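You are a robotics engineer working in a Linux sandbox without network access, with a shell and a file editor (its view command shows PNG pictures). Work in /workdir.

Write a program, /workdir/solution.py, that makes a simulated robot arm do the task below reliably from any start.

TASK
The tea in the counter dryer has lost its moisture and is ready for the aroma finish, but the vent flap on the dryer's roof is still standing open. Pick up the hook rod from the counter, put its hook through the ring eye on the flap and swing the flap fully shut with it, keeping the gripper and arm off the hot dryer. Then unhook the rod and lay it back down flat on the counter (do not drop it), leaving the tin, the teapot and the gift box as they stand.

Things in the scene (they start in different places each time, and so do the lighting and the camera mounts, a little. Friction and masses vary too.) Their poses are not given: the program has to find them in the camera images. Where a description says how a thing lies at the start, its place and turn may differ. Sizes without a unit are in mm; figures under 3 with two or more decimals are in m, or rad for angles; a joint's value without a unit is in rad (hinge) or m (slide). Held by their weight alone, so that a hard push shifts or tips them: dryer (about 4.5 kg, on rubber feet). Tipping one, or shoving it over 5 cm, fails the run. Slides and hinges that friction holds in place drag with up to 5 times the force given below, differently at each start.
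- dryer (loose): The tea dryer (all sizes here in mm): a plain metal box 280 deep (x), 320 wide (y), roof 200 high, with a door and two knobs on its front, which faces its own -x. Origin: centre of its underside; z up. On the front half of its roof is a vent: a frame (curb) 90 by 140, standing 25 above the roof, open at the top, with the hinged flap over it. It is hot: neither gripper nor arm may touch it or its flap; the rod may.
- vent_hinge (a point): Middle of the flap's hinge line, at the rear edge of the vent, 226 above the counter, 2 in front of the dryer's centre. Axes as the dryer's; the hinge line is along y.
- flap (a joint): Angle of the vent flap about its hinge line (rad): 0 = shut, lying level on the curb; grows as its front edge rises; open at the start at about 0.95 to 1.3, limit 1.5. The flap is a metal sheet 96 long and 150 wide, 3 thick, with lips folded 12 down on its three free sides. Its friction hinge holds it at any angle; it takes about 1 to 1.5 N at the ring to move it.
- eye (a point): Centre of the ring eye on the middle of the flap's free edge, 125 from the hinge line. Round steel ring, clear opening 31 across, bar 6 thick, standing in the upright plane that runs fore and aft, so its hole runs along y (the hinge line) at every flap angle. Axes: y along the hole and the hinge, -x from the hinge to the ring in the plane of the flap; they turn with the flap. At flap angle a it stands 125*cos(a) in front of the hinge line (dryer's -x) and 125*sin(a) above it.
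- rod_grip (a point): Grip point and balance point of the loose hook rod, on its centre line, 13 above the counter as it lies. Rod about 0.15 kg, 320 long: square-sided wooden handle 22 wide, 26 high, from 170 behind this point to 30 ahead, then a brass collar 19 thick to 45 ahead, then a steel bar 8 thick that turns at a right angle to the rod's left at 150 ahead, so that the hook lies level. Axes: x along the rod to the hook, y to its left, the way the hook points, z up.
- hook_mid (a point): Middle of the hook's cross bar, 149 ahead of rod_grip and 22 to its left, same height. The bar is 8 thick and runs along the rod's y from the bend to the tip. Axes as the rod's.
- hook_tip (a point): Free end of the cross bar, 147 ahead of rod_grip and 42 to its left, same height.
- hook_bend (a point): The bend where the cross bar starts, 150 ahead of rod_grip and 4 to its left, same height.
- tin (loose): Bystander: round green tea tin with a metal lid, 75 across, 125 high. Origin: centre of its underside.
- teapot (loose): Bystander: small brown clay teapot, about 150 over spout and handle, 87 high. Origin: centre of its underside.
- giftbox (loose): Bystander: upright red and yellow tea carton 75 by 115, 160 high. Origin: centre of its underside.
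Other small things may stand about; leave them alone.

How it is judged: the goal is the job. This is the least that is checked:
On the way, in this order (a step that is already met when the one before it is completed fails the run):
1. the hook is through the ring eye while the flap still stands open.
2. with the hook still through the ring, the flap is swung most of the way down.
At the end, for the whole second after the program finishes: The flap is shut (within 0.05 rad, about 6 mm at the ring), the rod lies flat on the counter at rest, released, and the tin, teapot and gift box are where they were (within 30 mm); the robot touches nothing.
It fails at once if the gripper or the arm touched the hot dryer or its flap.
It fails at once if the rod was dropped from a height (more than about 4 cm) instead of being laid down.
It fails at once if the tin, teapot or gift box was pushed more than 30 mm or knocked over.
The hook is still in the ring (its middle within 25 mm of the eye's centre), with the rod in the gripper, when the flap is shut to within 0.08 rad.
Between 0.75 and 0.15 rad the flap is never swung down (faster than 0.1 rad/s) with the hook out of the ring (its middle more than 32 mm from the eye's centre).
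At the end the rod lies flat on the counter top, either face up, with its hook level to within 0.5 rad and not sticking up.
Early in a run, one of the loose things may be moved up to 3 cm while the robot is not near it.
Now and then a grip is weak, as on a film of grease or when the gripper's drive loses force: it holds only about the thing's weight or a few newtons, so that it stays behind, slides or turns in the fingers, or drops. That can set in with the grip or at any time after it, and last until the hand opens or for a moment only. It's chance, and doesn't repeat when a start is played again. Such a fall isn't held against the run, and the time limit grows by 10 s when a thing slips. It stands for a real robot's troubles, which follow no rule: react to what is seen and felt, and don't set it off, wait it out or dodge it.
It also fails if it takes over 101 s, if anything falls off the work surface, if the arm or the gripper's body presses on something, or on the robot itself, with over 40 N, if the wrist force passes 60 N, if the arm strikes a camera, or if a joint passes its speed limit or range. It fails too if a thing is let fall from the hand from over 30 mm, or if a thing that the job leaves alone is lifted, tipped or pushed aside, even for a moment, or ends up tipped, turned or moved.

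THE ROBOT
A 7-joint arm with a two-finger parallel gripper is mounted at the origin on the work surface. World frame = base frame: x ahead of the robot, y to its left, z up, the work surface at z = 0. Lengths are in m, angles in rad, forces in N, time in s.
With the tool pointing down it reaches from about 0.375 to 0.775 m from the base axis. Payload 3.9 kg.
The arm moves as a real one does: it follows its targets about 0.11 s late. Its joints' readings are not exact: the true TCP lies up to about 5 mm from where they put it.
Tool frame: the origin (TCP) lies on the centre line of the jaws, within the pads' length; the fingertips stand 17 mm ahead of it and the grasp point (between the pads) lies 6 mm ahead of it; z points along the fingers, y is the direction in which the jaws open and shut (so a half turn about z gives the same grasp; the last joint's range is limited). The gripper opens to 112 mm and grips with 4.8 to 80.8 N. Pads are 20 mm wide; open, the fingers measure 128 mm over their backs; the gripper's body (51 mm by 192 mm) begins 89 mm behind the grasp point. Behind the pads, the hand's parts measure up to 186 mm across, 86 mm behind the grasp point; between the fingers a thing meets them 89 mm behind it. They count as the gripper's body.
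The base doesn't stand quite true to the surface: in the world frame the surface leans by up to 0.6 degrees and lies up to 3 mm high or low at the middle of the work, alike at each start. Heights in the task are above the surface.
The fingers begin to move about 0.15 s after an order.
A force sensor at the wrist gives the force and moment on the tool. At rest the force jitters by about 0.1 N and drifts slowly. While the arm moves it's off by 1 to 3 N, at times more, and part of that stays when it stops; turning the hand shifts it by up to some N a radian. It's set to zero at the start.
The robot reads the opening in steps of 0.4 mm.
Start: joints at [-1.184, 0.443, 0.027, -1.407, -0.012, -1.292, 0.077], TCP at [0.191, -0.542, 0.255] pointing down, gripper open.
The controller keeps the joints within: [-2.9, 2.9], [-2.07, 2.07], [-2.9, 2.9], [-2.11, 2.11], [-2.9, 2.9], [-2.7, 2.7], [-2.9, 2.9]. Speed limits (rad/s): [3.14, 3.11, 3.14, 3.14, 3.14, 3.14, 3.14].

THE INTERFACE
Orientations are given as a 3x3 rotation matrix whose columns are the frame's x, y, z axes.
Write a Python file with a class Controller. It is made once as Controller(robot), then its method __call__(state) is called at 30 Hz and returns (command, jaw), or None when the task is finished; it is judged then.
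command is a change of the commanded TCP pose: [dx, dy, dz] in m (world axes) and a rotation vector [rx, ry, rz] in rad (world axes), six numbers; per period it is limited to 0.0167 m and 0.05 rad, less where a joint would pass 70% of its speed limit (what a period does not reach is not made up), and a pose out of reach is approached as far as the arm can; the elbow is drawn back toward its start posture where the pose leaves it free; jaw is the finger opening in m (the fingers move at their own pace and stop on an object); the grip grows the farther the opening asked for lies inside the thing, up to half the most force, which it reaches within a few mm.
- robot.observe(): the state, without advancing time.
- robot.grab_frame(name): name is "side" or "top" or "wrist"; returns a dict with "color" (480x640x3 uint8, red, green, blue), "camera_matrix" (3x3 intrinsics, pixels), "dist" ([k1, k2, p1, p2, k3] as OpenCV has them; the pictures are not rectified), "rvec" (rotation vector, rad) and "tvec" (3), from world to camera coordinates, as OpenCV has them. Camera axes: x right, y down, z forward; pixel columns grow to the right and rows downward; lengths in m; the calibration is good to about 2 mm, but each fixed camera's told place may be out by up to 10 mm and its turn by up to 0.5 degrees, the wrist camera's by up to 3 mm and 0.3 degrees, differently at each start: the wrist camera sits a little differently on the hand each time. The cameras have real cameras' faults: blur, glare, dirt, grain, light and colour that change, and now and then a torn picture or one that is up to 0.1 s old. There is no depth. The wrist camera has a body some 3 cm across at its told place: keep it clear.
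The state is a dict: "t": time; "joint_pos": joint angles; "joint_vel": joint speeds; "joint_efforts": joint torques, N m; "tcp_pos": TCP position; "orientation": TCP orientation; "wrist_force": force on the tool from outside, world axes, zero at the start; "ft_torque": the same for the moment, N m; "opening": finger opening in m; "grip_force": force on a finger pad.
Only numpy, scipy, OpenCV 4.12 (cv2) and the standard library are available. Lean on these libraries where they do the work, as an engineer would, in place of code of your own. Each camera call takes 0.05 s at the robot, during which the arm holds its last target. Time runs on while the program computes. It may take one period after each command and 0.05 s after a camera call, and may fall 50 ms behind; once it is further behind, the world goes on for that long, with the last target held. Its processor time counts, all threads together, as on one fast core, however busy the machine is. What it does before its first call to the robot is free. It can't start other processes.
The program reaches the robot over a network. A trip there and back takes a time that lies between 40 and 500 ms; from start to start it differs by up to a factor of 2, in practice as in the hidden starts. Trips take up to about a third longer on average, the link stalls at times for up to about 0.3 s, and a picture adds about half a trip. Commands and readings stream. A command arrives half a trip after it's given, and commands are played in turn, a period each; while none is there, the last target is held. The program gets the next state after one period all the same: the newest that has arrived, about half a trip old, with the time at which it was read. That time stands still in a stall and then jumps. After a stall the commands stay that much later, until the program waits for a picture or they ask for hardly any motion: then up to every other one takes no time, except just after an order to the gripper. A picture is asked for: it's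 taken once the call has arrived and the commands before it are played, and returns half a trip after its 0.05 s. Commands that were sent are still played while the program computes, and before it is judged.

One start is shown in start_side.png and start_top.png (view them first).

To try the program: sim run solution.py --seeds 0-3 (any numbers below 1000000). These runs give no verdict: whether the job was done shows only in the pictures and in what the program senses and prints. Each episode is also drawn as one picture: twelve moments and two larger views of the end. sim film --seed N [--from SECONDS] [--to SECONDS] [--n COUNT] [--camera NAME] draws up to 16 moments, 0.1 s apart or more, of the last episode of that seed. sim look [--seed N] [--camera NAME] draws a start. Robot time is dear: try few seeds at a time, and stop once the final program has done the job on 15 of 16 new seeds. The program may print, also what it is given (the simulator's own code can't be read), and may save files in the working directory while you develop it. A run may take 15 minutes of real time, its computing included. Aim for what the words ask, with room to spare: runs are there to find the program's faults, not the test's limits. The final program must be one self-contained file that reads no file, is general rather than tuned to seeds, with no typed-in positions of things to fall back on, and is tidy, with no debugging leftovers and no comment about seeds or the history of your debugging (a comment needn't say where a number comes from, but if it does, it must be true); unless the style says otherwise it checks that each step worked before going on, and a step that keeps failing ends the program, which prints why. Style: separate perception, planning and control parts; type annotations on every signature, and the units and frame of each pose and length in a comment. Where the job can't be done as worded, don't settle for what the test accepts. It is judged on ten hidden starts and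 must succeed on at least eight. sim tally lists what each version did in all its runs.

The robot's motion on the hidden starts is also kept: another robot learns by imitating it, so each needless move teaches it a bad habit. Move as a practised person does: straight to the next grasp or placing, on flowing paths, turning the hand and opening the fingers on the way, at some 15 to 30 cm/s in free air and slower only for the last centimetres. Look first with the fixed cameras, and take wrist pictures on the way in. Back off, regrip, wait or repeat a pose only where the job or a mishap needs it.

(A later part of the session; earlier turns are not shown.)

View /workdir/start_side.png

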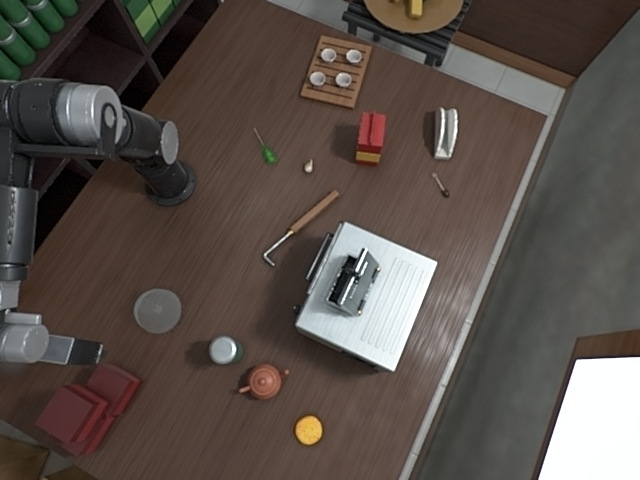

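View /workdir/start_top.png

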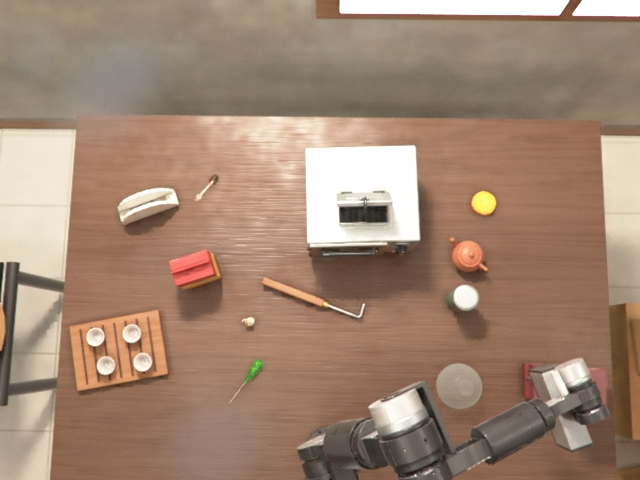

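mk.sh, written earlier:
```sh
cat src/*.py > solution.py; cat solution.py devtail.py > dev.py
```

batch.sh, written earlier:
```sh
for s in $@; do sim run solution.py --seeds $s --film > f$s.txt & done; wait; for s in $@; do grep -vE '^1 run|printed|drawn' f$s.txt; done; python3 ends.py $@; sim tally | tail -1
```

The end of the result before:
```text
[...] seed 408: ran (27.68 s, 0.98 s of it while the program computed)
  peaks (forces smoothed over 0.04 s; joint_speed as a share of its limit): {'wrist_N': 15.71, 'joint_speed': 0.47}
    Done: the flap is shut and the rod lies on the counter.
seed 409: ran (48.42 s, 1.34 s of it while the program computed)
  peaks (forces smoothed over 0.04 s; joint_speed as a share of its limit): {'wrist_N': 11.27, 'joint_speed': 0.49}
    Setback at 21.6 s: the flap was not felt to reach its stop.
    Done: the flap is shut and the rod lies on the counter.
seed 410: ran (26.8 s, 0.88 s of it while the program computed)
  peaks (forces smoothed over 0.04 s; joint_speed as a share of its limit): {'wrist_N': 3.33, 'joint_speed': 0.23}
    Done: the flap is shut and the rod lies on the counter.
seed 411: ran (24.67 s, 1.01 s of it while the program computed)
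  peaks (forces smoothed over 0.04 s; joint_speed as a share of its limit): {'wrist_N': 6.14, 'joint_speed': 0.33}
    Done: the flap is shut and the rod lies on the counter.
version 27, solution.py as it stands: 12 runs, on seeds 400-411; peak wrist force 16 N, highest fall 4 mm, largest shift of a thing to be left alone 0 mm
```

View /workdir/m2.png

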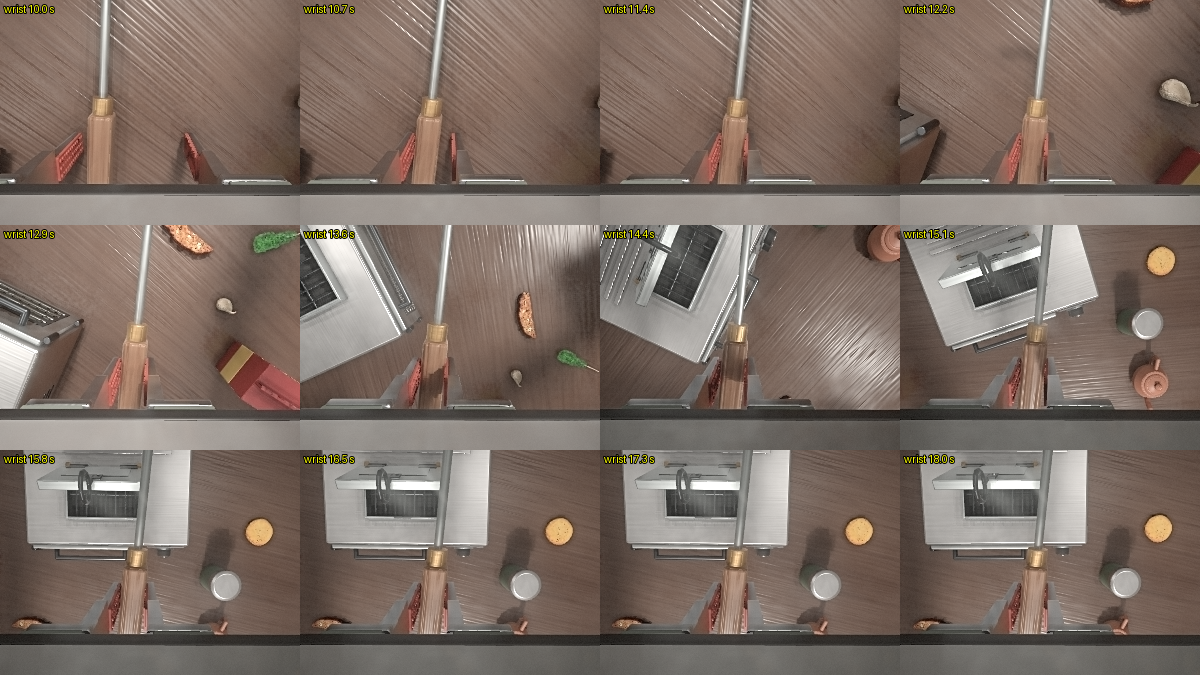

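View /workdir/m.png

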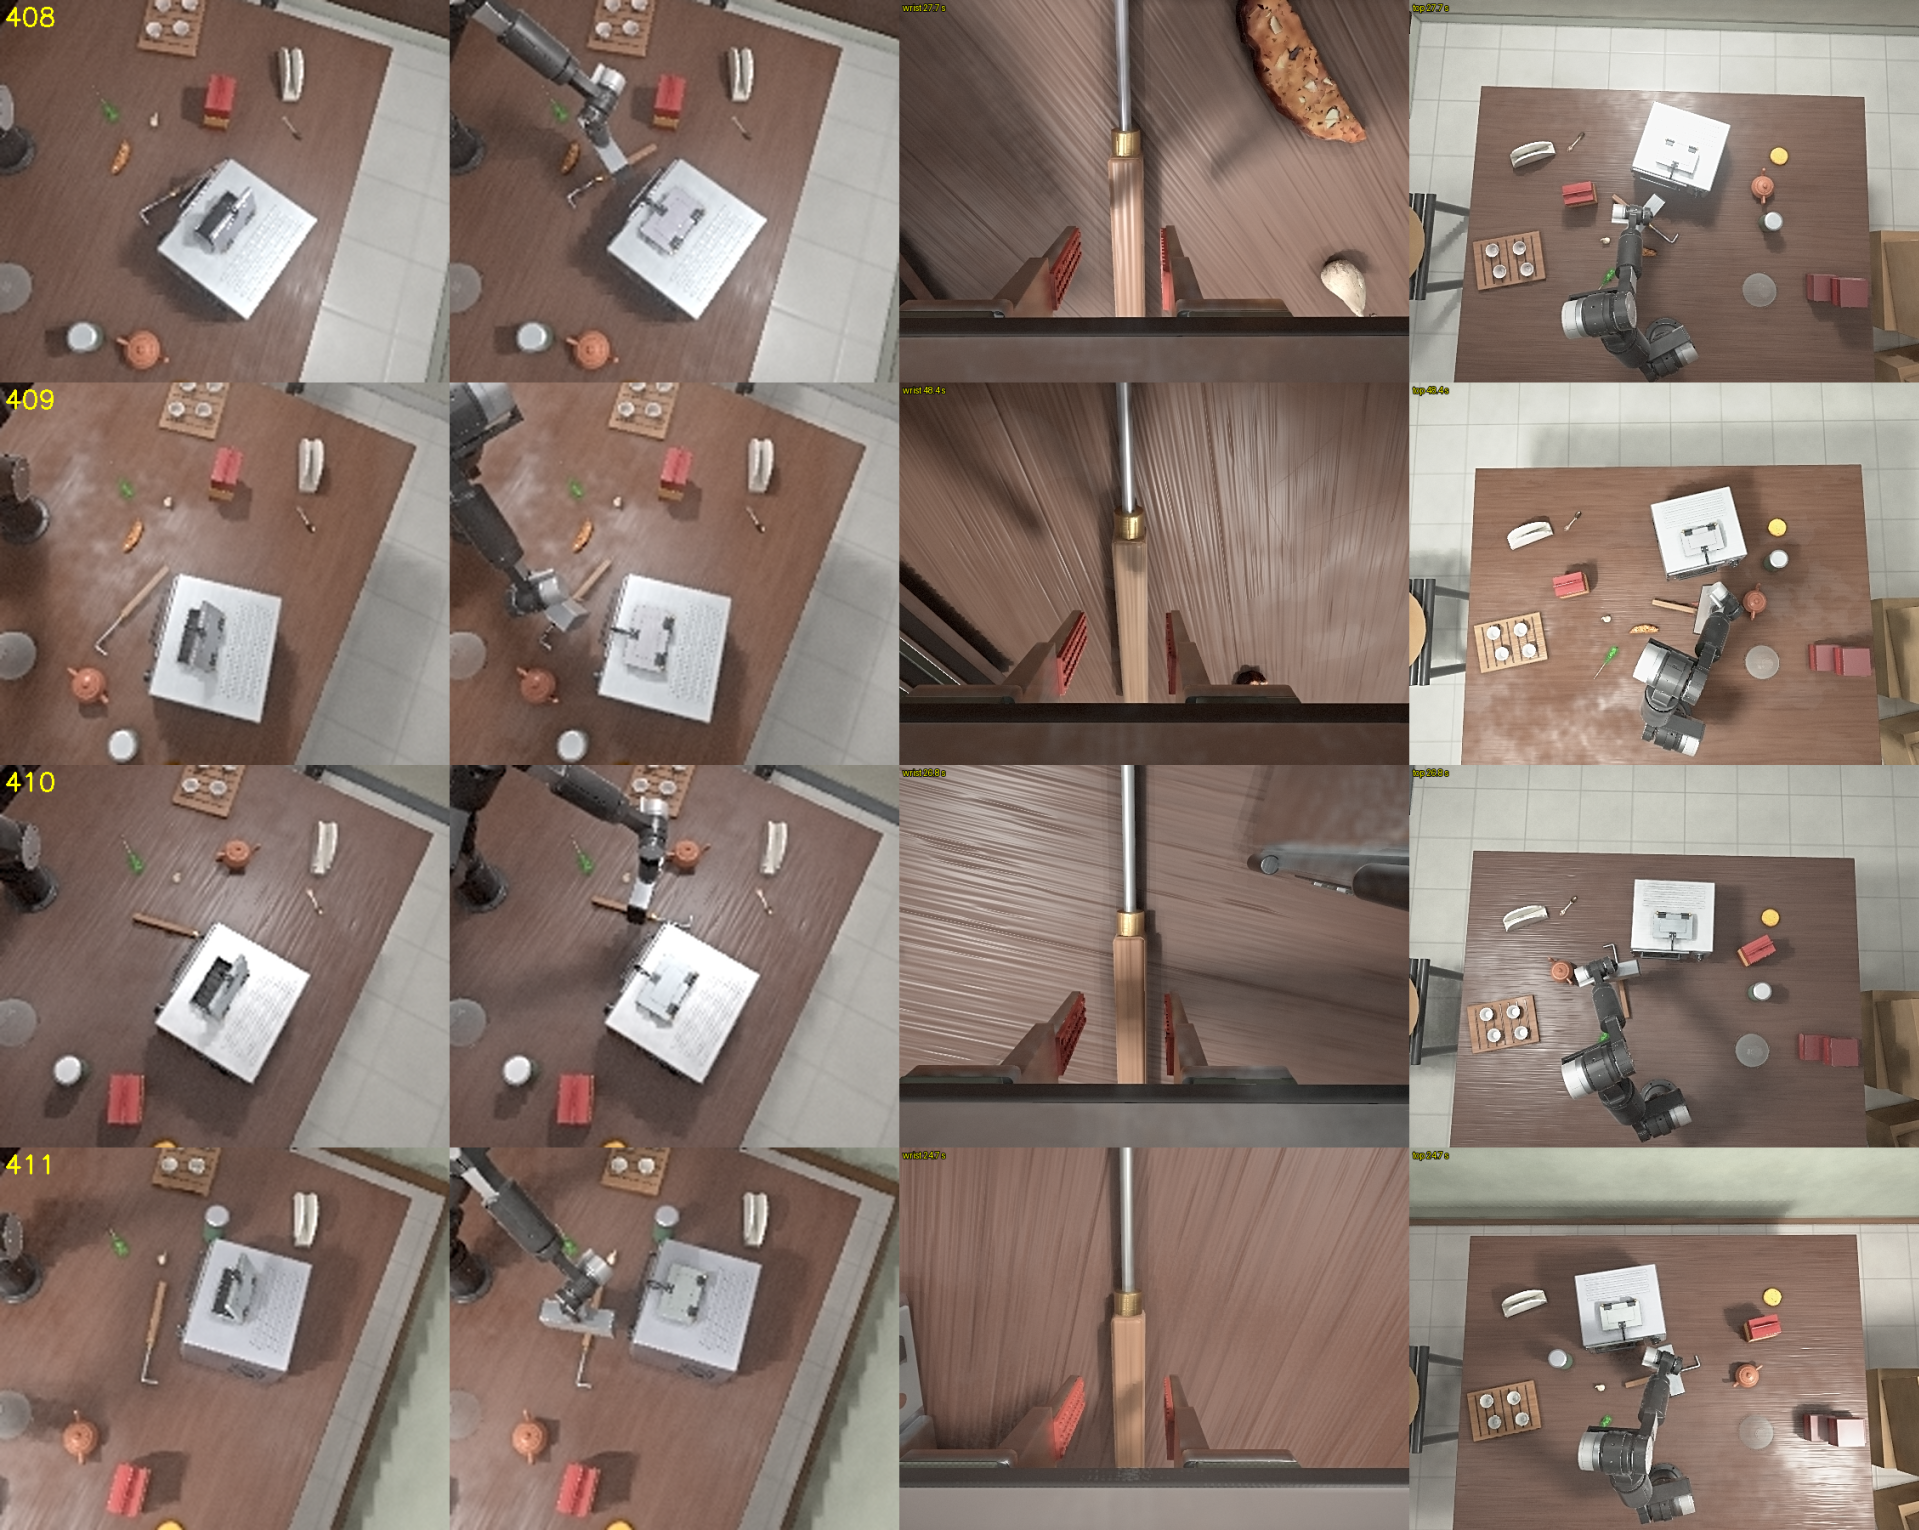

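```bash
cd /workdir && sim film --seed 409 --from 14 --to 24 --n 16 --camera side; sh batch.sh 412 413 414 415
```

```bash
cd /workdir && cat src/e_task.py
```

```text
picture: /workdir/pics/part_22_409.png
seed 412: ran (29.53 s, 0.82 s of it while the program computed)
  peaks (forces smoothed over 0.04 s; joint_speed as a share of its limit): {'wrist_N': 8.96, 'joint_speed': 0.47}
    Done: the flap is shut and the rod lies on the counter.
seed 413: ran (28.28 s, 1.16 s of it while the program computed)
  peaks (forces smoothed over 0.04 s; joint_speed as a share of its limit): {'wrist_N': 9.14, 'joint_speed': 0.41}
    Done: the flap is shut and the rod lies on the counter.
seed 414: ran (27.67 s, 1.07 s of it while the program computed)
  peaks (forces smoothed over 0.04 s; joint_speed as a share of its limit): {'wrist_N': 9.5, 'joint_speed': 0.26}
    Done: the flap is shut and the rod lies on the counter.
seed 415: ran (26.62 s, 0.92 s of it while the program computed)
  peaks (forces smoothed over 0.04 s; joint_speed as a share of its limit): {'wrist_N': 3.26, 'joint_speed': 0.66}
    Done: the flap is shut and the rod lies on the counter.
version 27, solution.py as it stands: 16 runs, on seeds 400-415; peak wrist force 16 N, highest fall 4 mm, largest shift of a thing to be left alone 0 mm
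```

```text
class Task:
    """The job as a sequence of checked steps; each step yields the robot's commands."""

    def __init__(self, arm: Arm) -> None:
        self.arm = arm
        self.home = arm.target.copy()  # hand pose (world) that hides nothing from the fixed cameras
        self.scene: Scene  # set by the survey
        self.flap_angle: float  # rad, likewise
        self.last_side: View | None = None  # kept for as long as the dryer may yet be moved
        self.rest = pose()  # hand pose (world) in which the rod was taken from the counter
        self.held: Array | None = None  # the rod's pose in the hand frame, while it is held
        self.route: list[Array] | None = None  # hand poses (world) back down to self.rest
        self.slack = pose()  # hand pose (world) in which the hook lies loose in the ring
        self.drag = 7.5  # N, the flap's drag at the ring: the most it can be until it is felt
        self.shut = False  # whether the flap has been shut and checked
        self.dropped = False  # whether the rod's place has been lost

    def run(self) -> Steps:
        """The whole job, with another go after a setback."""
        try:
            self.survey()
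            for _ in range(ATTEMPTS):
                if (yield from self.attempt()):
                    print("Done: the flap is shut and the rod lies on the counter.")
                    return
                if self.arm.state["t"] > LAST_START:
                    break
            raise Stuck("the setbacks above used up the attempts or the time")
        except Stuck as reason:
            print(f"Stopped: {reason}.")

    def attempt(self) -> Steps:
        """One go, ending with an empty hand. Returns whether the job is done."""
        try:
            if self.dropped:
                yield from self.find_dropped_rod()
            yield from self.pick_up()
            if not self.shut:
                yield from self.shut_flap()
        except Setback as setback:
            print(f"Setback at {self.arm.state['t']:.1f} s: {setback}.")
            if self.held is None:
                return False
        return (yield from self.lay_down()) and self.shut

    # ---- Looking

    def survey(self) -> None:
        """Find the dryer, its flap, the rod and the clutter with the fixed cameras."""
        side = self.last_side = self.arm.view("side")
        for camera in ("top", "top", "side"):
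            view = self.arm.view(camera)
            dryer, dryer_score = find_dryer(view)
            rod, rod_score = find_rod(view)
            if dryer_score > 0.45 and rod_score > 0.55:
                dryer, _ = fit_dryer(view, dryer, True, COARSE)
                rod, _ = fit_lying_rod(view, rod, COARSE, 0.0)
                self.scene = Scene(dryer, rod, find_clutter(view, dryer, rod))
                self.flap_angle = find_flap(side, self.dryer_in(side), FLAP_OPEN)
                return
        raise Stuck("the fixed cameras do not show both the dryer and the rod")

    def look_at_rod(self) -> Steps:
        """Measure the rod, and the dryer if it shows, from above: either may have been moved."""
        scene, first_look = self.scene, self.last_side is not None
        dryer_moved = first_look and self.follow_dryer()
        if not first_look:  # else the arm has settled during the side picture
            yield from self.arm.wait(SETTLE)
        for _ in range(2):
            view, _ = self.arm.wrist_view()
            rough, score = find_rod(view, scene.rod)
            rod, quality = fit_lying_rod(view, rough, FINE, 0.004)
            if score > 0.45 and quality > 0.6:
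                break
        else:
            self.dropped = True
            raise Setback("the rod is not where it was seen")
        # Only one thing gets moved, so the other one shows the top camera's error.
        rod_error = (rod - scene.rod)[:3] * (1, 1, 0)
        known = moved(scene.dryer, rod_error * dryer_moved)
        known[2] = rod[2] - HANDLE_HALF_HEIGHT
        rough, score = find_dryer(view, known)
        dryer, quality = fit_dryer(view, rough, self.flap_angle > VENT_SHOWS, FINE)
        if score < 0.06 or quality < 0.6:
            dryer = known
        if first_look:
            error = min(rod_error[:2], (dryer - scene.dryer)[:2], key=np.linalg.norm)
            scene.clutter = replace(scene.clutter, centre=scene.clutter.centre + error)
            if np.linalg.norm((dryer - scene.dryer)[:2] - rod_error[:2]) > 0.012:
                self.last_side = None
        scene.rod, scene.dryer = rod, dryer

    def dryer_in(self, view: View) -> Array:
        """The dryer's pose (world) in a fixed camera's picture; it carries that camera's error."""
        return fit_dryer(view, find_dryer(view, self.scene.dryer)[0], False, COARSE)[0]

    def follow_dryer(self) -> bool:
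        """Update the dryer's place if two side pictures show it moved. Returns whether they do."""
        before, now = self.last_side, self.arm.view("side")
        shift = (self.dryer_in(now) - self.dryer_in(before))[:3]
        if np.linalg.norm(shift) < 0.005:
            self.last_side = now
            return False
        self.scene.dryer, self.last_side = moved(self.scene.dryer, shift), None
        return True

    def look_closely(self, spot: float) -> Array:
        """Measure the rod from just above it. Returns how far (m, world) it lies from where it
        was thought to, at a spot (m) ahead of its balance point."""
        known = self.scene.rod
        for _ in range(2):
            view, _ = self.arm.wrist_view()
            starts = (known, np.r_[find_rod(view, known)[0][:4], known[4:]])
            fits = [fit(view, turned_rod_edges, start, (0.004, 0.004, 0.002, 0.02, 0, 0),
                        (14, 7, 3)) for start in starts]
            rod, quality = fits[fits[1][1] > fits[0][1] + 0.03]
            if quality > 0.5:
                self.scene.rod = rod
                return place(rod, (spot, 0, 0)) - place(known, (spot, 0, 0))
        raise Setback("the rod does not show between the fingers")

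    def look_at_flap(self) -> None:
        """Check that the rod has kept its place in the hand, and measure the dryer and its flap."""
        for _ in range(3):
            view, hand = self.arm.wrist_view()
            shift, _ = rod_shift(view, hand, self.held)
            hide_held_rod(view, compose(hand, self.held))
            dryer, _ = find_dryer(view, self.scene.dryer)
            dryer, roof_quality = fit_dryer(view, dryer, self.flap_angle > VENT_SHOWS, FINE)
            dryer, angle, flap_quality = fit_flap(view, dryer, self.flap_angle)
            if abs(shift) < SLIP and roof_quality > 0.5 and flap_quality > 0.25:
                self.scene.dryer, self.flap_angle = dryer, angle
                return
        raise Setback("the rod has slipped in the fingers" if abs(shift) >= SLIP
                      else "the flap does not show clearly")

    def flap_angle_from_side(self) -> float:
        """The flap's angle (rad) as the side camera sees it, good to about 0.1."""
        view = self.arm.view("side")
        return find_flap(view, self.dryer_in(view), FLAP_RANGE)

    # ---- Picking up

    def grasp_plan(self, regrips: int) -> Grasp:
        """A grasp for the scene as it is known now."""
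        grasp = plan_grasp(self.scene, regrips)
        if grasp is None:
            raise Stuck("the rod cannot be reached without touching the dryer")
        return grasp

    def pick_up(self) -> Steps:
        """Take the rod at its balance point, first dragging it out if the dryer is in the way."""
        arm, scene = self.arm, self.scene
        rough = plan_grasp(scene)
        hover = hover_pose(scene, rough.above[3] if rough else arm.target[3])
        yield from arm.follow([*self.way_up(ROOF + 0.06),
                               Waypoint(hover, jaw=max(rough.opening if rough else 0, GRASP_JAW))])
        yield from self.look_at_rod()
        for regrips in range(3):
            grasp = yield from self.approach(regrips)
            self.last_side = None
            yield from self.close_on_rod(grasp)
            if grasp.spot:
                yield from self.drag_rod(moved(arm.target, plan_drag(scene, arm.target)))
            elif (yield from self.check_grip()):
                return
            else:
                yield from self.let_go()
        raise Setback("the rod could not be taken at its balance point")

    def approach(self, regrips: int) -> Steps:
        """Plan a grasp and return it.

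        The hand first stops just above the rod to correct the grasp if it is a tight one, if the
        hand has moved the rod, or if the dryer could still be moved into its way.
        """
        arm, scene = self.arm, self.scene
        for _ in range(3):
            grasp = self.grasp_plan(regrips)
            wary = self.last_side is not None and grasp.gap < SHOVE + LEAST_GAP
            if not (grasp.tight or regrips or wary):
                return grasp
            off = scene.outward(grasp.near[:3])[0] * wary * (SHOVE + LEAST_GAP - grasp.gap)
            stop = replace(grasp, above=moved(grasp.above, off), near=moved(grasp.near, off))
            yield from arm.follow([*self.way_down(stop), Waypoint(stop.near, jaw=grasp.opening)])
            yield from arm.wait(SETTLE)
            error = self.look_closely(grasp.spot)
            if wary and self.follow_dryer():
                continue
            if np.linalg.norm(error) < (0.007 if grasp.tight else 0.012):
                if not regrips:  # the error is the camera's, so the dryer shares it
                    scene.dryer = moved(scene.dryer, error)
                return replace(grasp, near=moved(0.85 * grasp.near + 0.15 * grasp.entry, error),
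                               entry=moved(grasp.entry, error), final=moved(grasp.final, error))
        raise Setback("the rod is never where it was last seen")

    def way_up(self, height: float) -> list[Waypoint]:
        """A waypoint that lifts a lower hand to about a height (m, world).

        A hand that leans away from the dryer draws back along its axis; any other rights itself.
        """
        hand, back = self.arm.target, axes(self.arm.target)[:, 2]
        up = pose(*hand[:2], height, hand[3])
        if back @ self.scene.outward(hand[:3])[0] > 0:
            up = moved(hand, (height - hand[2]) * back)
        return [Waypoint(up, blend=0.2 * height)] if hand[2] < height - 0.015 else []

    def way_down(self, grasp: Grasp) -> list[Waypoint]:
        """Waypoints before a grasp's near pose: straight across if the hand is low and has room."""
        if self.arm.target[2] < grasp.above[2]:
            path = self.way_up(0.06)
            hands = along([self.arm.target, *(up.hand for up in path), grasp.near], 0.02)
            if self.scene.crowding(np.vstack([hand_points(h, grasp.opening) for h in hands])) < 1.5:
                return path
        return [*self.way_up(ROOF + 0.03 if self.arm.target[2] < ROOF else 0.0),
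                Waypoint(grasp.above, jaw=grasp.opening, blend=0.05)]

    def close_on_rod(self, grasp: Grasp) -> Steps:
        """Go down beside the rod and close the fingers on it."""
        arm, scene = self.arm, self.scene
        close_by = np.linalg.norm(arm.target[:3] - grasp.near[:3]) < 0.045
        path = [] if close_by else self.way_down(grasp)
        path += [Waypoint(grasp.near, SLOW if close_by else FAST, grasp.opening, 0.012),
                 Waypoint(grasp.entry, SLOW if grasp.tight else 1.5 * SLOW),
                 Waypoint(grasp.final, 1.5 * SLOW, CAGE_JAW)]
        if not (yield from arm.follow(path, arm.bump(14))):
            yield from arm.follow([Waypoint(grasp.near, SLOW, grasp.opening)])
            raise Setback("the hand met something on its way to the rod")
        scene.rod = pose(*compose(grasp.final, grasp.held)[:4], roll=scene.rod[5])
        arm.jaw = FIRM_JAW
        yield from arm.wait(0.45)

    def check_grip(self) -> Steps:
        """Measure where the rod lies in the hand. Returns whether it is held firmly, squarely
        and near its balance point."""
        arm = self.arm
        for _ in range(2):
            view, hand = arm.wrist_view()
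            held = pose(z=self.scene.rod[2] - hand[2], roll=self.scene.rod[5])
            held[0], contrast = rod_shift(view, hand, held)
            if contrast > COLLAR_SHOWS:
                break
        firm = yield from arm.wait(0.6, lambda: not arm.grip_failing())
        square = abs(arm.state["opening"] - 2 * HANDLE_HALF_WIDTH) < 0.0025
        if firm and square and abs(held[0]) < 0.02:
            self.held, self.rest, self.route = held, hand, []
            return True
        if firm and abs(arm.state["opening"] - 2 * HANDLE_HALF_HEIGHT) < 0.0015:
            self.scene.rod = compose(hand, np.r_[held[:4], 0, 0])
            yield from self.roll_rod_flat()
            raise Setback("the rod lay on its side")
        print(f"Poor grip at {arm.state['t']:.1f} s: taking hold again.")
        return False

    def drag_rod(self, goal: Array) -> Steps:
        """Skim the gripped rod over the counter to a hand pose (world) and let go."""
        arm, scene = self.arm, self.scene
        held = compose(invert(arm.target), scene.rod)
        path = [Waypoint(moved(hand, (0, 0, RELEASE_GAP)), SWING, blend=RELEASE_GAP)
                for hand in (arm.target, goal)]
        arrived = yield from arm.follow(path, arm.bump(20))
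        scene.rod = compose(np.r_[arm.target[:2], goal[2], arm.target[3:]], held)
        yield from self.let_go()
        if not arrived:
            raise Setback("the rod met something as it was dragged")

    def let_go(self) -> Steps:
        """Open the fingers, and check that they have."""
        arm = self.arm
        arm.jaw, self.held = RELEASE_JAW, None
        if not (yield from arm.wait(2.5, lambda: arm.state["opening"] > 2.5 * HANDLE_HALF_WIDTH)):
            raise Stuck("the fingers do not open")

    # ---- Shutting the flap

    def shut_flap(self) -> Steps:
        """Carry the rod to the flap, hook the ring, swing it shut and unhook."""
        arm = self.arm
        look = look_pose(self.scene.dryer, self.held, self.flap_angle)
        vias = plan_carry(self.scene, self.rest, look, self.held)
        if not (yield from arm.follow(flowing([*vias, look]), arm.grip_failing)):
            self.route = [via for via in vias[::-1] if via[2] < arm.target[2] - 0.01]
            raise Setback("the grip gave way while carrying")
        self.route = None
        yield from arm.wait(SETTLE)
        self.look_at_flap()
        yield from self.hook_ring()
        stop_felt = yield from self.swing()
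        yield from self.unhook()
        if not stop_felt:
            raise Setback("the flap was not felt to reach its stop")
        self.check_flap()

    def check_flap(self) -> None:
        """Make sure that the stop that was felt was the flap's."""
        for _ in range(2):
            shift, contrast = rod_shift(*self.arm.wrist_view(), self.held)
            if contrast > COLLAR_SHOWS and abs(shift) < 4 * SLIP:  # a firm grip also gives a little
                break
        else:
            self.flap_angle = self.flap_angle_from_side()
            raise Setback("the rod slid in the fingers during the swing")
        if self.flap_angle_from_side() > 0.4 and (angle := self.flap_angle_from_side()) > 0.4:
            self.flap_angle = angle
            raise Setback("the flap is still open")
        self.shut = True

    def hook_ring(self) -> Steps:
        """Come down beside the ring and slide the hook through it."""
        arm, dryer = self.arm, self.scene.dryer
        through = swing_pose(dryer, self.held, self.flap_angle, swing_pitch(self.scene, self.held))
        across = hook_side(self.held) * axes(dryer)[:, 1]
        beside = moved(through, -ASIDE * across)
        free = arm.force()

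        def blocked() -> bool:
            return (free - arm.force()) @ across > 4.5 or arm.grip_failing()

        path = [Waypoint(beside, blend=0.012), Waypoint(through, SLOW)]
        if (yield from arm.follow(path, blocked)):
            yield from arm.wait(arm.delay + 0.2, lambda: arm.arrived() or blocked())
        if blocked():
            yield from arm.follow([Waypoint(beside, SLOW, blend=0.01),
                                   Waypoint(moved(beside, -0.08 * axes(dryer)[:, 0]))])
            raise Setback("the hook did not pass through the ring")

    def swing(self) -> Steps:
        """Draw the ring down its arc, then press on until the flap's stop is felt.

        Leaves the hook slack in the ring. Returns whether the stop was felt.
        """
        arm, dryer, held = self.arm, self.scene.dryer, self.held
        pitch, free = swing_pitch(self.scene, held), arm.force()
        lead = RING_PLAY / EYE_ARM  # rad by which the hook runs ahead of the flap
        drags: list[float] = []
        stop: list[Array] = []  # the load (N, dryer frame) and hand pose (world) at the stop

        def ended() -> bool:
            load = (arm.force() - free) @ axes(dryer)
            hook = place(invert(dryer), place(compose(arm.measured(), held), HOOK_MID)) - HINGE
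            angle = np.arctan2(hook[2], -hook[0]) + lead
            if 0.25 < angle < self.flap_angle - 0.2:
                drags.append(load @ (np.sin(angle), 0, np.cos(angle)))
                self.drag = max(float(np.median(drags)), 1.0)
            if angle < -0.015 and load[2] > self.drag + 1.3 or angle < 0.05 and load[2] > 12:
                stop[:] = stop or (load, arm.measured())
            return bool(stop or np.linalg.norm(load) > 28 or arm.grip_failing())

        def arc(start: float, end: float) -> list[Waypoint]:
            angles = np.linspace(start, end, int(abs(end - start) / 0.1) + 2)[1:]
            return [Waypoint(swing_pose(dryer, held, a, pitch), SWING, blend=0.01) for a in angles]

        path = arc(self.flap_angle, -lead)
        pressed = pressed_pose(dryer, held, path[-1].hand)
        creep = np.linalg.norm(pressed - path[-1].hand) / (6 * arm.delay)
        path[-1] = replace(path[-1], speed=SLOW, blend=0.002)
        if (yield from arm.follow([*path, Waypoint(pressed, creep)], ended)):
            yield from arm.wait(arm.delay, ended)

        if stop:
            # The ring pushes the hook toward its own centre.
            load, hand = stop
            inward = axes(dryer) @ (load * (1, 0, 1)) / np.hypot(load[0], load[2])
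            self.slack = np.r_[hand[:3] + 0.9 * RING_PLAY * inward, arm.target[3:]]
            self.held, self.flap_angle = pivoted(dryer, held, self.slack, 0.0)[1], 0.0
            return True
        start, seen = self.flap_angle, self.flap_angle_from_side()
        self.flap_angle = min(seen, start)
        if arm.empty():
            raise Setback("the rod was pulled out of the fingers")
        if seen > max(start - 0.25, 0.4):  # the flap has not followed: retrace the arc
            hook = place(invert(dryer), place(compose(arm.target, held), HOOK_MID)) - HINGE
            yield from arm.follow(arc(np.arctan2(hook[2], -hook[0]), start), arm.bump(25))
            self.slack = arm.target
        else:
            self.slack, self.held = pivoted(dryer, held, arm.target, self.flap_angle)
        return False

    def unhook(self) -> Steps:
        """Slide the hook out of the ring and draw it back from the dryer."""
        arm, dryer = self.arm, self.scene.dryer
        across = hook_side(self.held) * axes(dryer)[:, 1]
        beside, clear = way_out(dryer, self.held, self.slack)
        path = [Waypoint(self.slack, SLOW), Waypoint(beside, 1.5 * SLOW, blend=0.012),
                Waypoint(clear)]
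        before = arm.force()
        if not (yield from arm.follow(path, lambda: (arm.force() - before) @ across > 15)):
            raise Stuck("the hook is caught in the ring")

    # ---- Laying down

    def lay_down(self) -> Steps:
        """Lay the rod down where it was gripped, or near by. Returns False if it was lost."""
        arm, scene, held = self.arm, self.scene, self.held
        scene.rod = compose(self.rest, np.r_[held[:4], 0, held[5]])
        if self.route is None and cramped(scene, self.rest):
            shift = plan_drag(scene, self.rest)
            self.rest, scene.rod = moved(self.rest, shift), moved(scene.rod, shift)
        # After a setback the rod may have sunk in the fingers, so it gets more room.
        low = plan_lay_down(scene, self.rest, held, RELEASE_GAP * (1 if self.shut else 3))
        vias = self.route
        if vias is None:
            vias = plan_carry(scene, low, arm.target, held)[::-1]
        path = [*flowing(vias), Waypoint(moved(low, (0, 0, 0.012)), 2 * SLOW, blend=0.005),
                Waypoint(low, 0.7 * SLOW)]
        if arm.state["opening"] < 1.6 * HANDLE_HALF_WIDTH:  # the fingers are closing on nothing
            yield from arm.wait(0.3, arm.empty)
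        bumped = arm.bump(25)
        if arm.target[2] > low[2]:
            yield from arm.follow(path, lambda: arm.empty() or bumped())
        if arm.empty():
            print(f"The rod slipped out of the hand at {arm.state['t']:.1f} s.")
            x, y, height = arm.state["tcp_pos"] - low[:3]
            self.held, self.dropped = None, np.hypot(x, y) > 0.05 or height > 0.2
            return False
        if arm.target[2] > low[2] + 0.02:
            raise Stuck("the rod met something before it was down")
        yield from self.let_go()
        if self.shut:
            yield from arm.follow([Waypoint(moved(arm.target, (0, 0, 0.05)))])
        return True

    # ---- After a drop

    def find_dropped_rod(self) -> Steps:
        """Find the rod anew, moving out of the cameras' way only if it does not show from here."""
        arm, scene = self.arm, self.scene
        for parked in (False, True):
            if parked:
                up = np.r_[arm.target[:2], max(arm.target[2], HOVER_HEIGHT), arm.target[3], 0, 0]
                up = moved(up, 0.05 * scene.outward(up[:3])[0])
                path = [Waypoint(up, jaw=GRASP_JAW, blend=0.05), Waypoint(self.home)]
                yield from arm.follow(path)
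            views = []
            for camera in ("side", "top"):
                view = arm.view(camera)
                if parked:  # the dryer's place is known well, so it shows the camera's error
                    view.centre = view.centre + (scene.dryer - self.dryer_in(view))[:3]
                rod, score = find_rod(view)
                if score > 0.65 and scene.outward(rod[:3])[1] > 0.01:
                    scene.rod, self.dropped = fit_lying_rod(view, rod, COARSE, 0.0)[0], False
                    return
                views.append(view)
        rod, score = find_leaning_rod(views, scene.dryer)
        if score < 0.45:
            raise Stuck("the dropped rod is neither on the counter nor leaning on the dryer")
        yield from self.take_leaning_rod(rod)
        raise Setback("the rod leant on the dryer and must be laid down for a proper grip")

    def take_leaning_rod(self, rod: Array) -> Steps:
        """Grip the rod, at a pose (world) against the dryer, and take it off the ring."""
        arm, scene = self.arm, self.scene
        plan = plan_leaning_grasp(scene, rod)
        if plan is None:
            raise Stuck("the leaning rod cannot be reached without touching the dryer")
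        hand, spot = plan
        above = compose(hand, pose(z=0.08))
        path = [Waypoint(np.r_[above[:2], HOVER_HEIGHT, above[3:]], jaw=LEANING_JAW, blend=0.06),
                Waypoint(above, blend=0.03), Waypoint(hand, SLOW), Waypoint(hand, SLOW, CAGE_JAW)]
        if (yield from arm.follow(path, arm.bump(14))):
            arm.jaw = FIRM_JAW
            yield from arm.wait(1.0 + arm.delay, lambda: not arm.grip_failing())
        if arm.grip_failing():
            yield from arm.follow([Waypoint(above, jaw=LEANING_JAW)])
            raise Setback("the leaning rod was missed")
        self.held = compose(invert(hand), np.r_[rod[:5], scene.rod[5]])
        self.rest = compose(self.rest, pose(x=spot))
        self.slack, self.route, self.dropped = compose(hand, pose(z=0.007)), None, False
        yield from self.unhook()
        yield from arm.follow([Waypoint(np.r_[arm.target[:2], ROOF + 0.05, arm.target[3:]])])

    def roll_rod_flat(self) -> Steps:
        """Drag the gripped rod, which lies on its side, to where there is room; then pinch its
        upright hook and roll it over."""
        arm = self.arm
        plan = plan_righting(self.scene, arm.target)
        if plan is None:
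            yield from self.let_go()
            raise Stuck("there is no room to roll the rod off its side")
        goal, (above, near, pinch, *arc, away, up) = plan
        yield from self.drag_rod(goal)
        path = [*self.way_up(ROOF + 0.05), Waypoint(above, jaw=PINCH_JAW, blend=0.05),
                Waypoint(near, blend=0.015), Waypoint(pinch, SLOW)]
        if (yield from arm.follow(path, arm.bump(14))):
            arm.jaw = FIRM_JAW
            yield from arm.wait(1.0 + arm.delay, lambda: arm.state["opening"] < 2.5 * BAR_RADIUS)
            yield from arm.wait(0.15)
            if not arm.empty():
                path = [Waypoint(hand, 1.5 * SWING, blend=0.02) for hand in arc]
                yield from arm.follow(path, arm.bump(25))
                near, above = away, up
            arm.jaw = PINCH_JAW
            yield from arm.wait(0.7)
        yield from arm.follow([Waypoint(near, SWING, blend=0.015), Waypoint(above)])


class Controller:
    """The robot's entry point: called with the state each period until it returns None."""

    def __init__(self, robot: Any) -> None:
        self.arm = Arm(robot)
        self.task = Task(self.arm)
        self.steps = self.task.run()

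    def __call__(self, state: dict[str, Any]) -> Command | None:
        self.arm.states.append(state)
        return next(self.steps, None)
```

View /workdir/pics/part_22_409.png

View /workdir/m.png

```bash
cd /workdir && sim tally; cp solution.py /tmp/s.py; sh mk.sh; cmp solution.py /tmp/s.py && echo same; wc -l solution.py; grep -n -i -E "seed|debug|open\(|TODO" solution.py; grep -n "^import\|^from" solution.py
```

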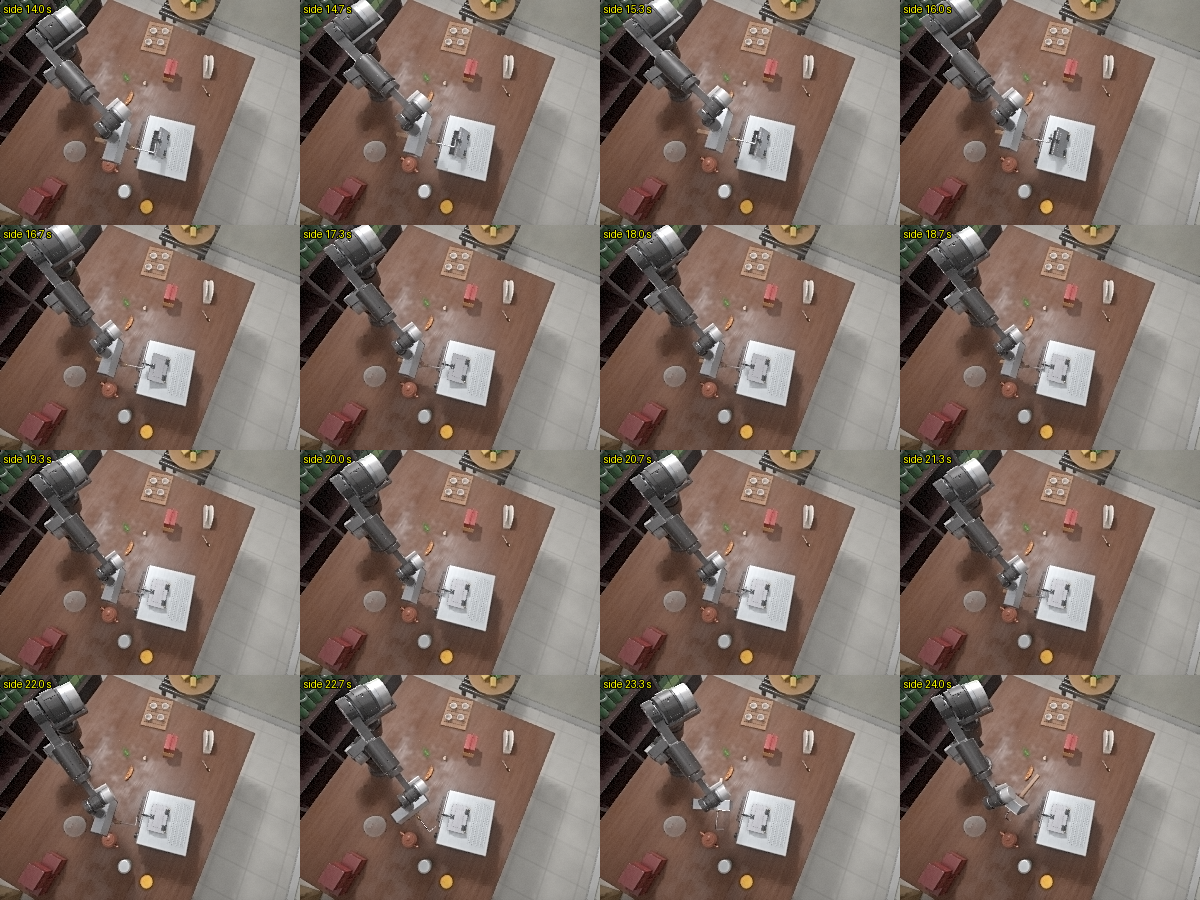

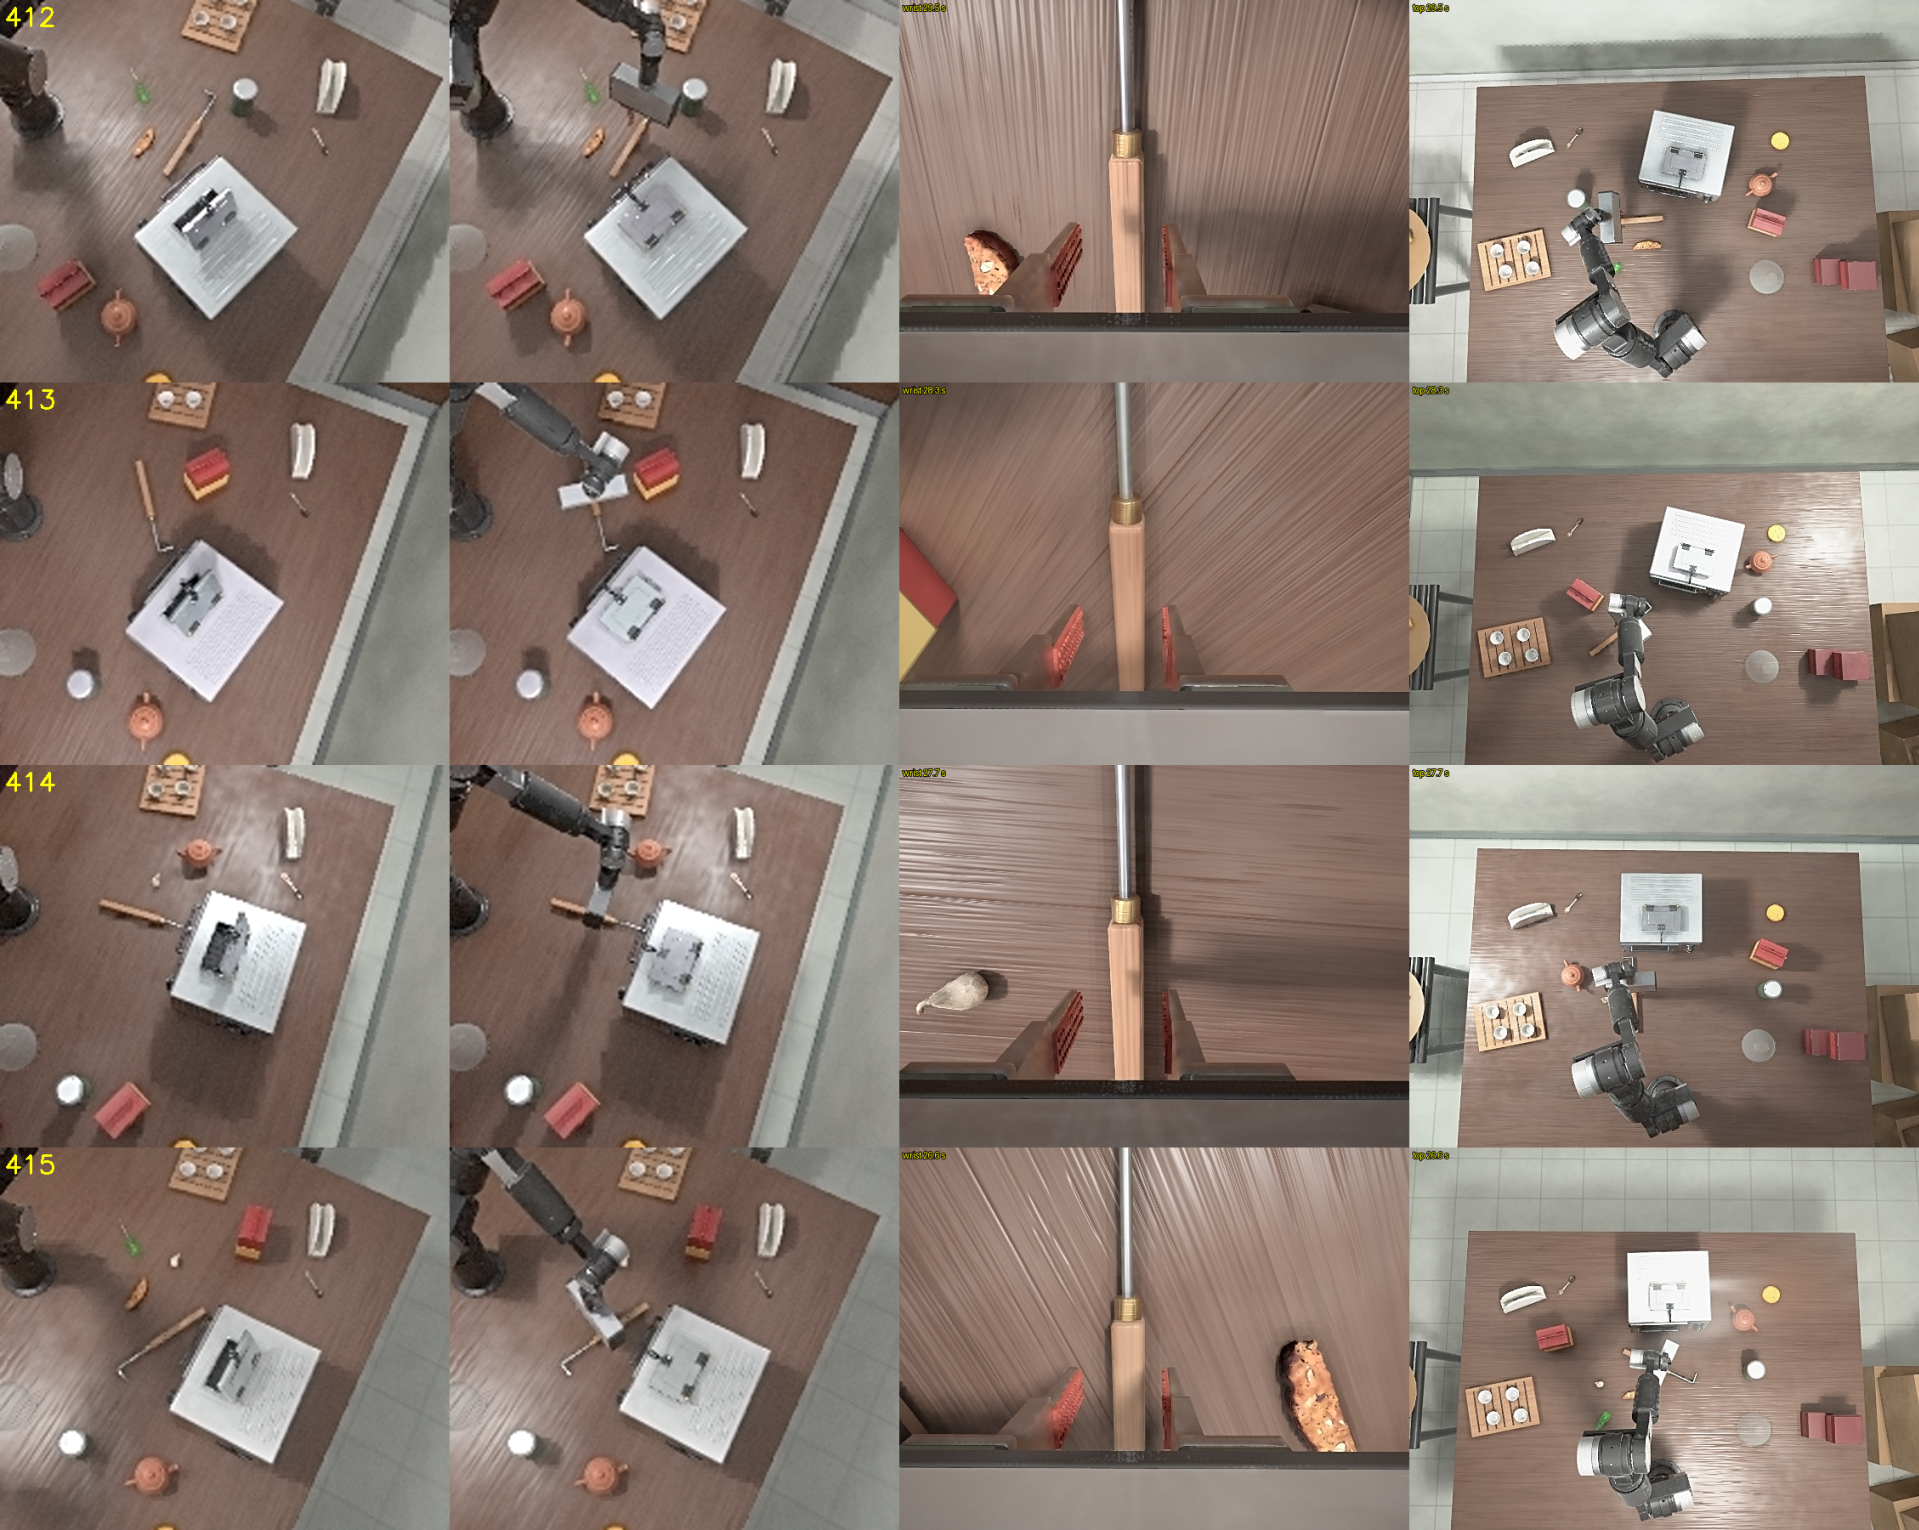

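```text
versions 1-15: 24 runs
version 16, dev_a.py: 1 runs, on seeds 106; peak wrist force 7 N, highest fall 80 mm, largest shift of a thing to be left alone 0 mm
version 17, dev_c.py: 1 runs, on seeds 105; peak wrist force 10 N, highest fall 1 mm, largest shift of a thing to be left alone 0 mm
version 18, dev.py: 1 runs, on seeds 21; peak wrist force 9 N, highest fall 1 mm, largest shift of a thing to be left alone 0 mm
version 19, dev_b.py: 1 runs, on seeds 107; peak wrist force 7 N, highest fall 49 mm, largest shift of a thing to be left alone 67 mm
version 20, solution.py: 8 runs, on seeds 200-207; peak wrist force 52 N, highest fall 1 mm, largest shift of a thing to be left alone 0 mm
version 21, dev.py: 3 runs, on seeds 204-205,207; peak wrist force 6 N, highest fall 1 mm, largest shift of a thing to be left alone 0 mm
version 22, dev.py: 3 runs, on seeds 24,204-205; peak wrist force 6 N, highest fall 1 mm, largest shift of a thing to be left alone 0 mm
version 23, dev_e.py: 1 runs, on seeds 62; peak wrist force 13 N, highest fall 4 mm, largest shift of a thing to be left alone 0 mm
version 24, dev_f.py: 2 runs, on seeds 100,204; peak wrist force 19 N, highest fall 6 mm, largest shift of a thing to be left alone 0 mm
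version 25, solution.py: 4 runs, on seeds 300-303; peak wrist force 14 N, highest fall 5 mm, largest shift of a thing to be left alone 0 mm
version 26, dev_g.py: 1 runs, on seeds 301; peak wrist force 13 N, highest fall 0 mm, largest shift of a thing to be left alone 0 mm
version 27, solution.py as it stands: 16 runs, on seeds 400-415; peak wrist force 16 N, highest fall 4 mm, largest shift of a thing to be left alone 0 mm
same
1808 solution.py
14:from __future__ import annotations
16:from collections import deque
17:from dataclasses import dataclass, replace
18:from itertools import product
19:from typing import Any, Callable, Generator, Sequence
21:import cv2
22:import numpy as np
23:from scipy.ndimage import distance_transform_edt, maximum_filter1d
24:from scipy.optimize import differential_evolution, least_squares
25:from scipy.spatial.transform import Rotation
```

```bash
cd /workdir && sim film --seed 409 --from 12 --to 23 --n 16 --camera wrist
```

```text
picture: /workdir/pics/part_23_409.png
```

View /workdir/pics/part_23_409.png

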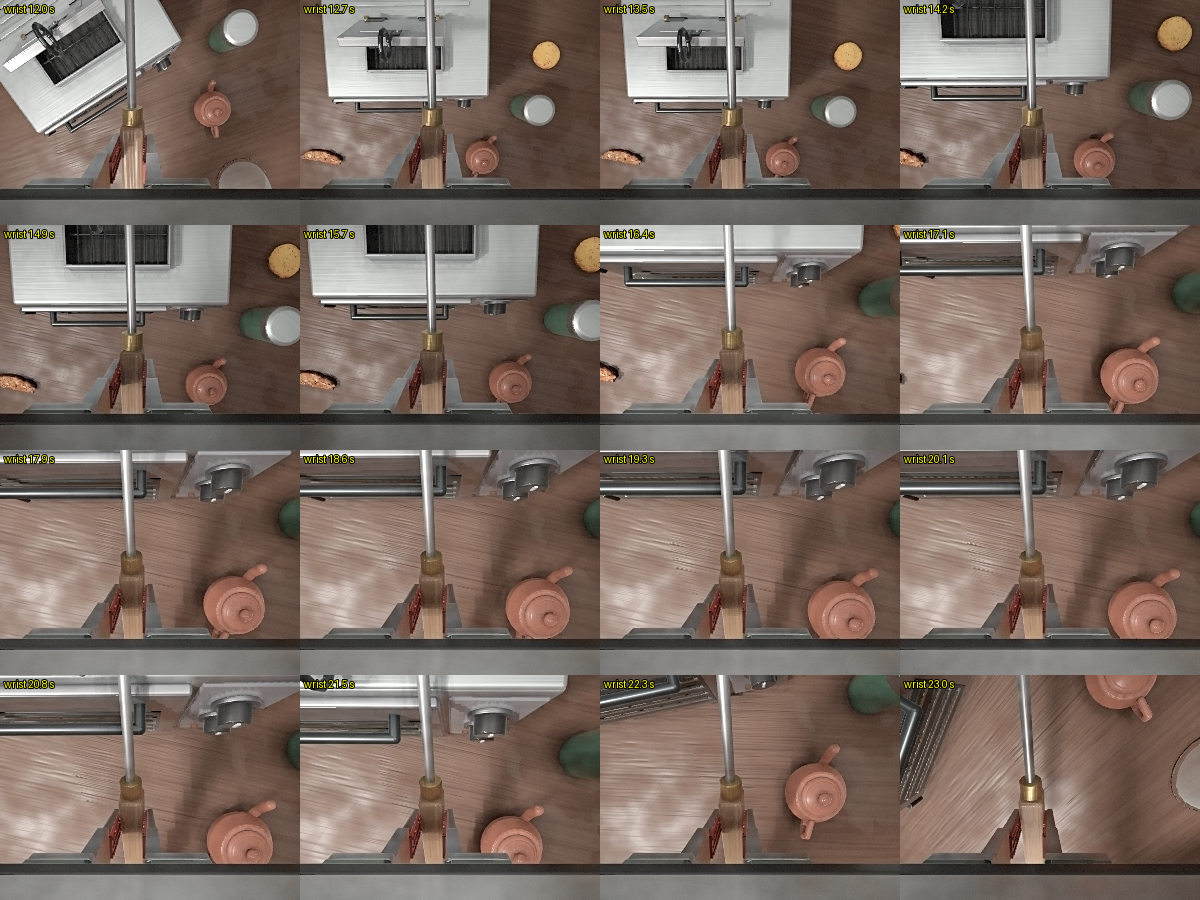

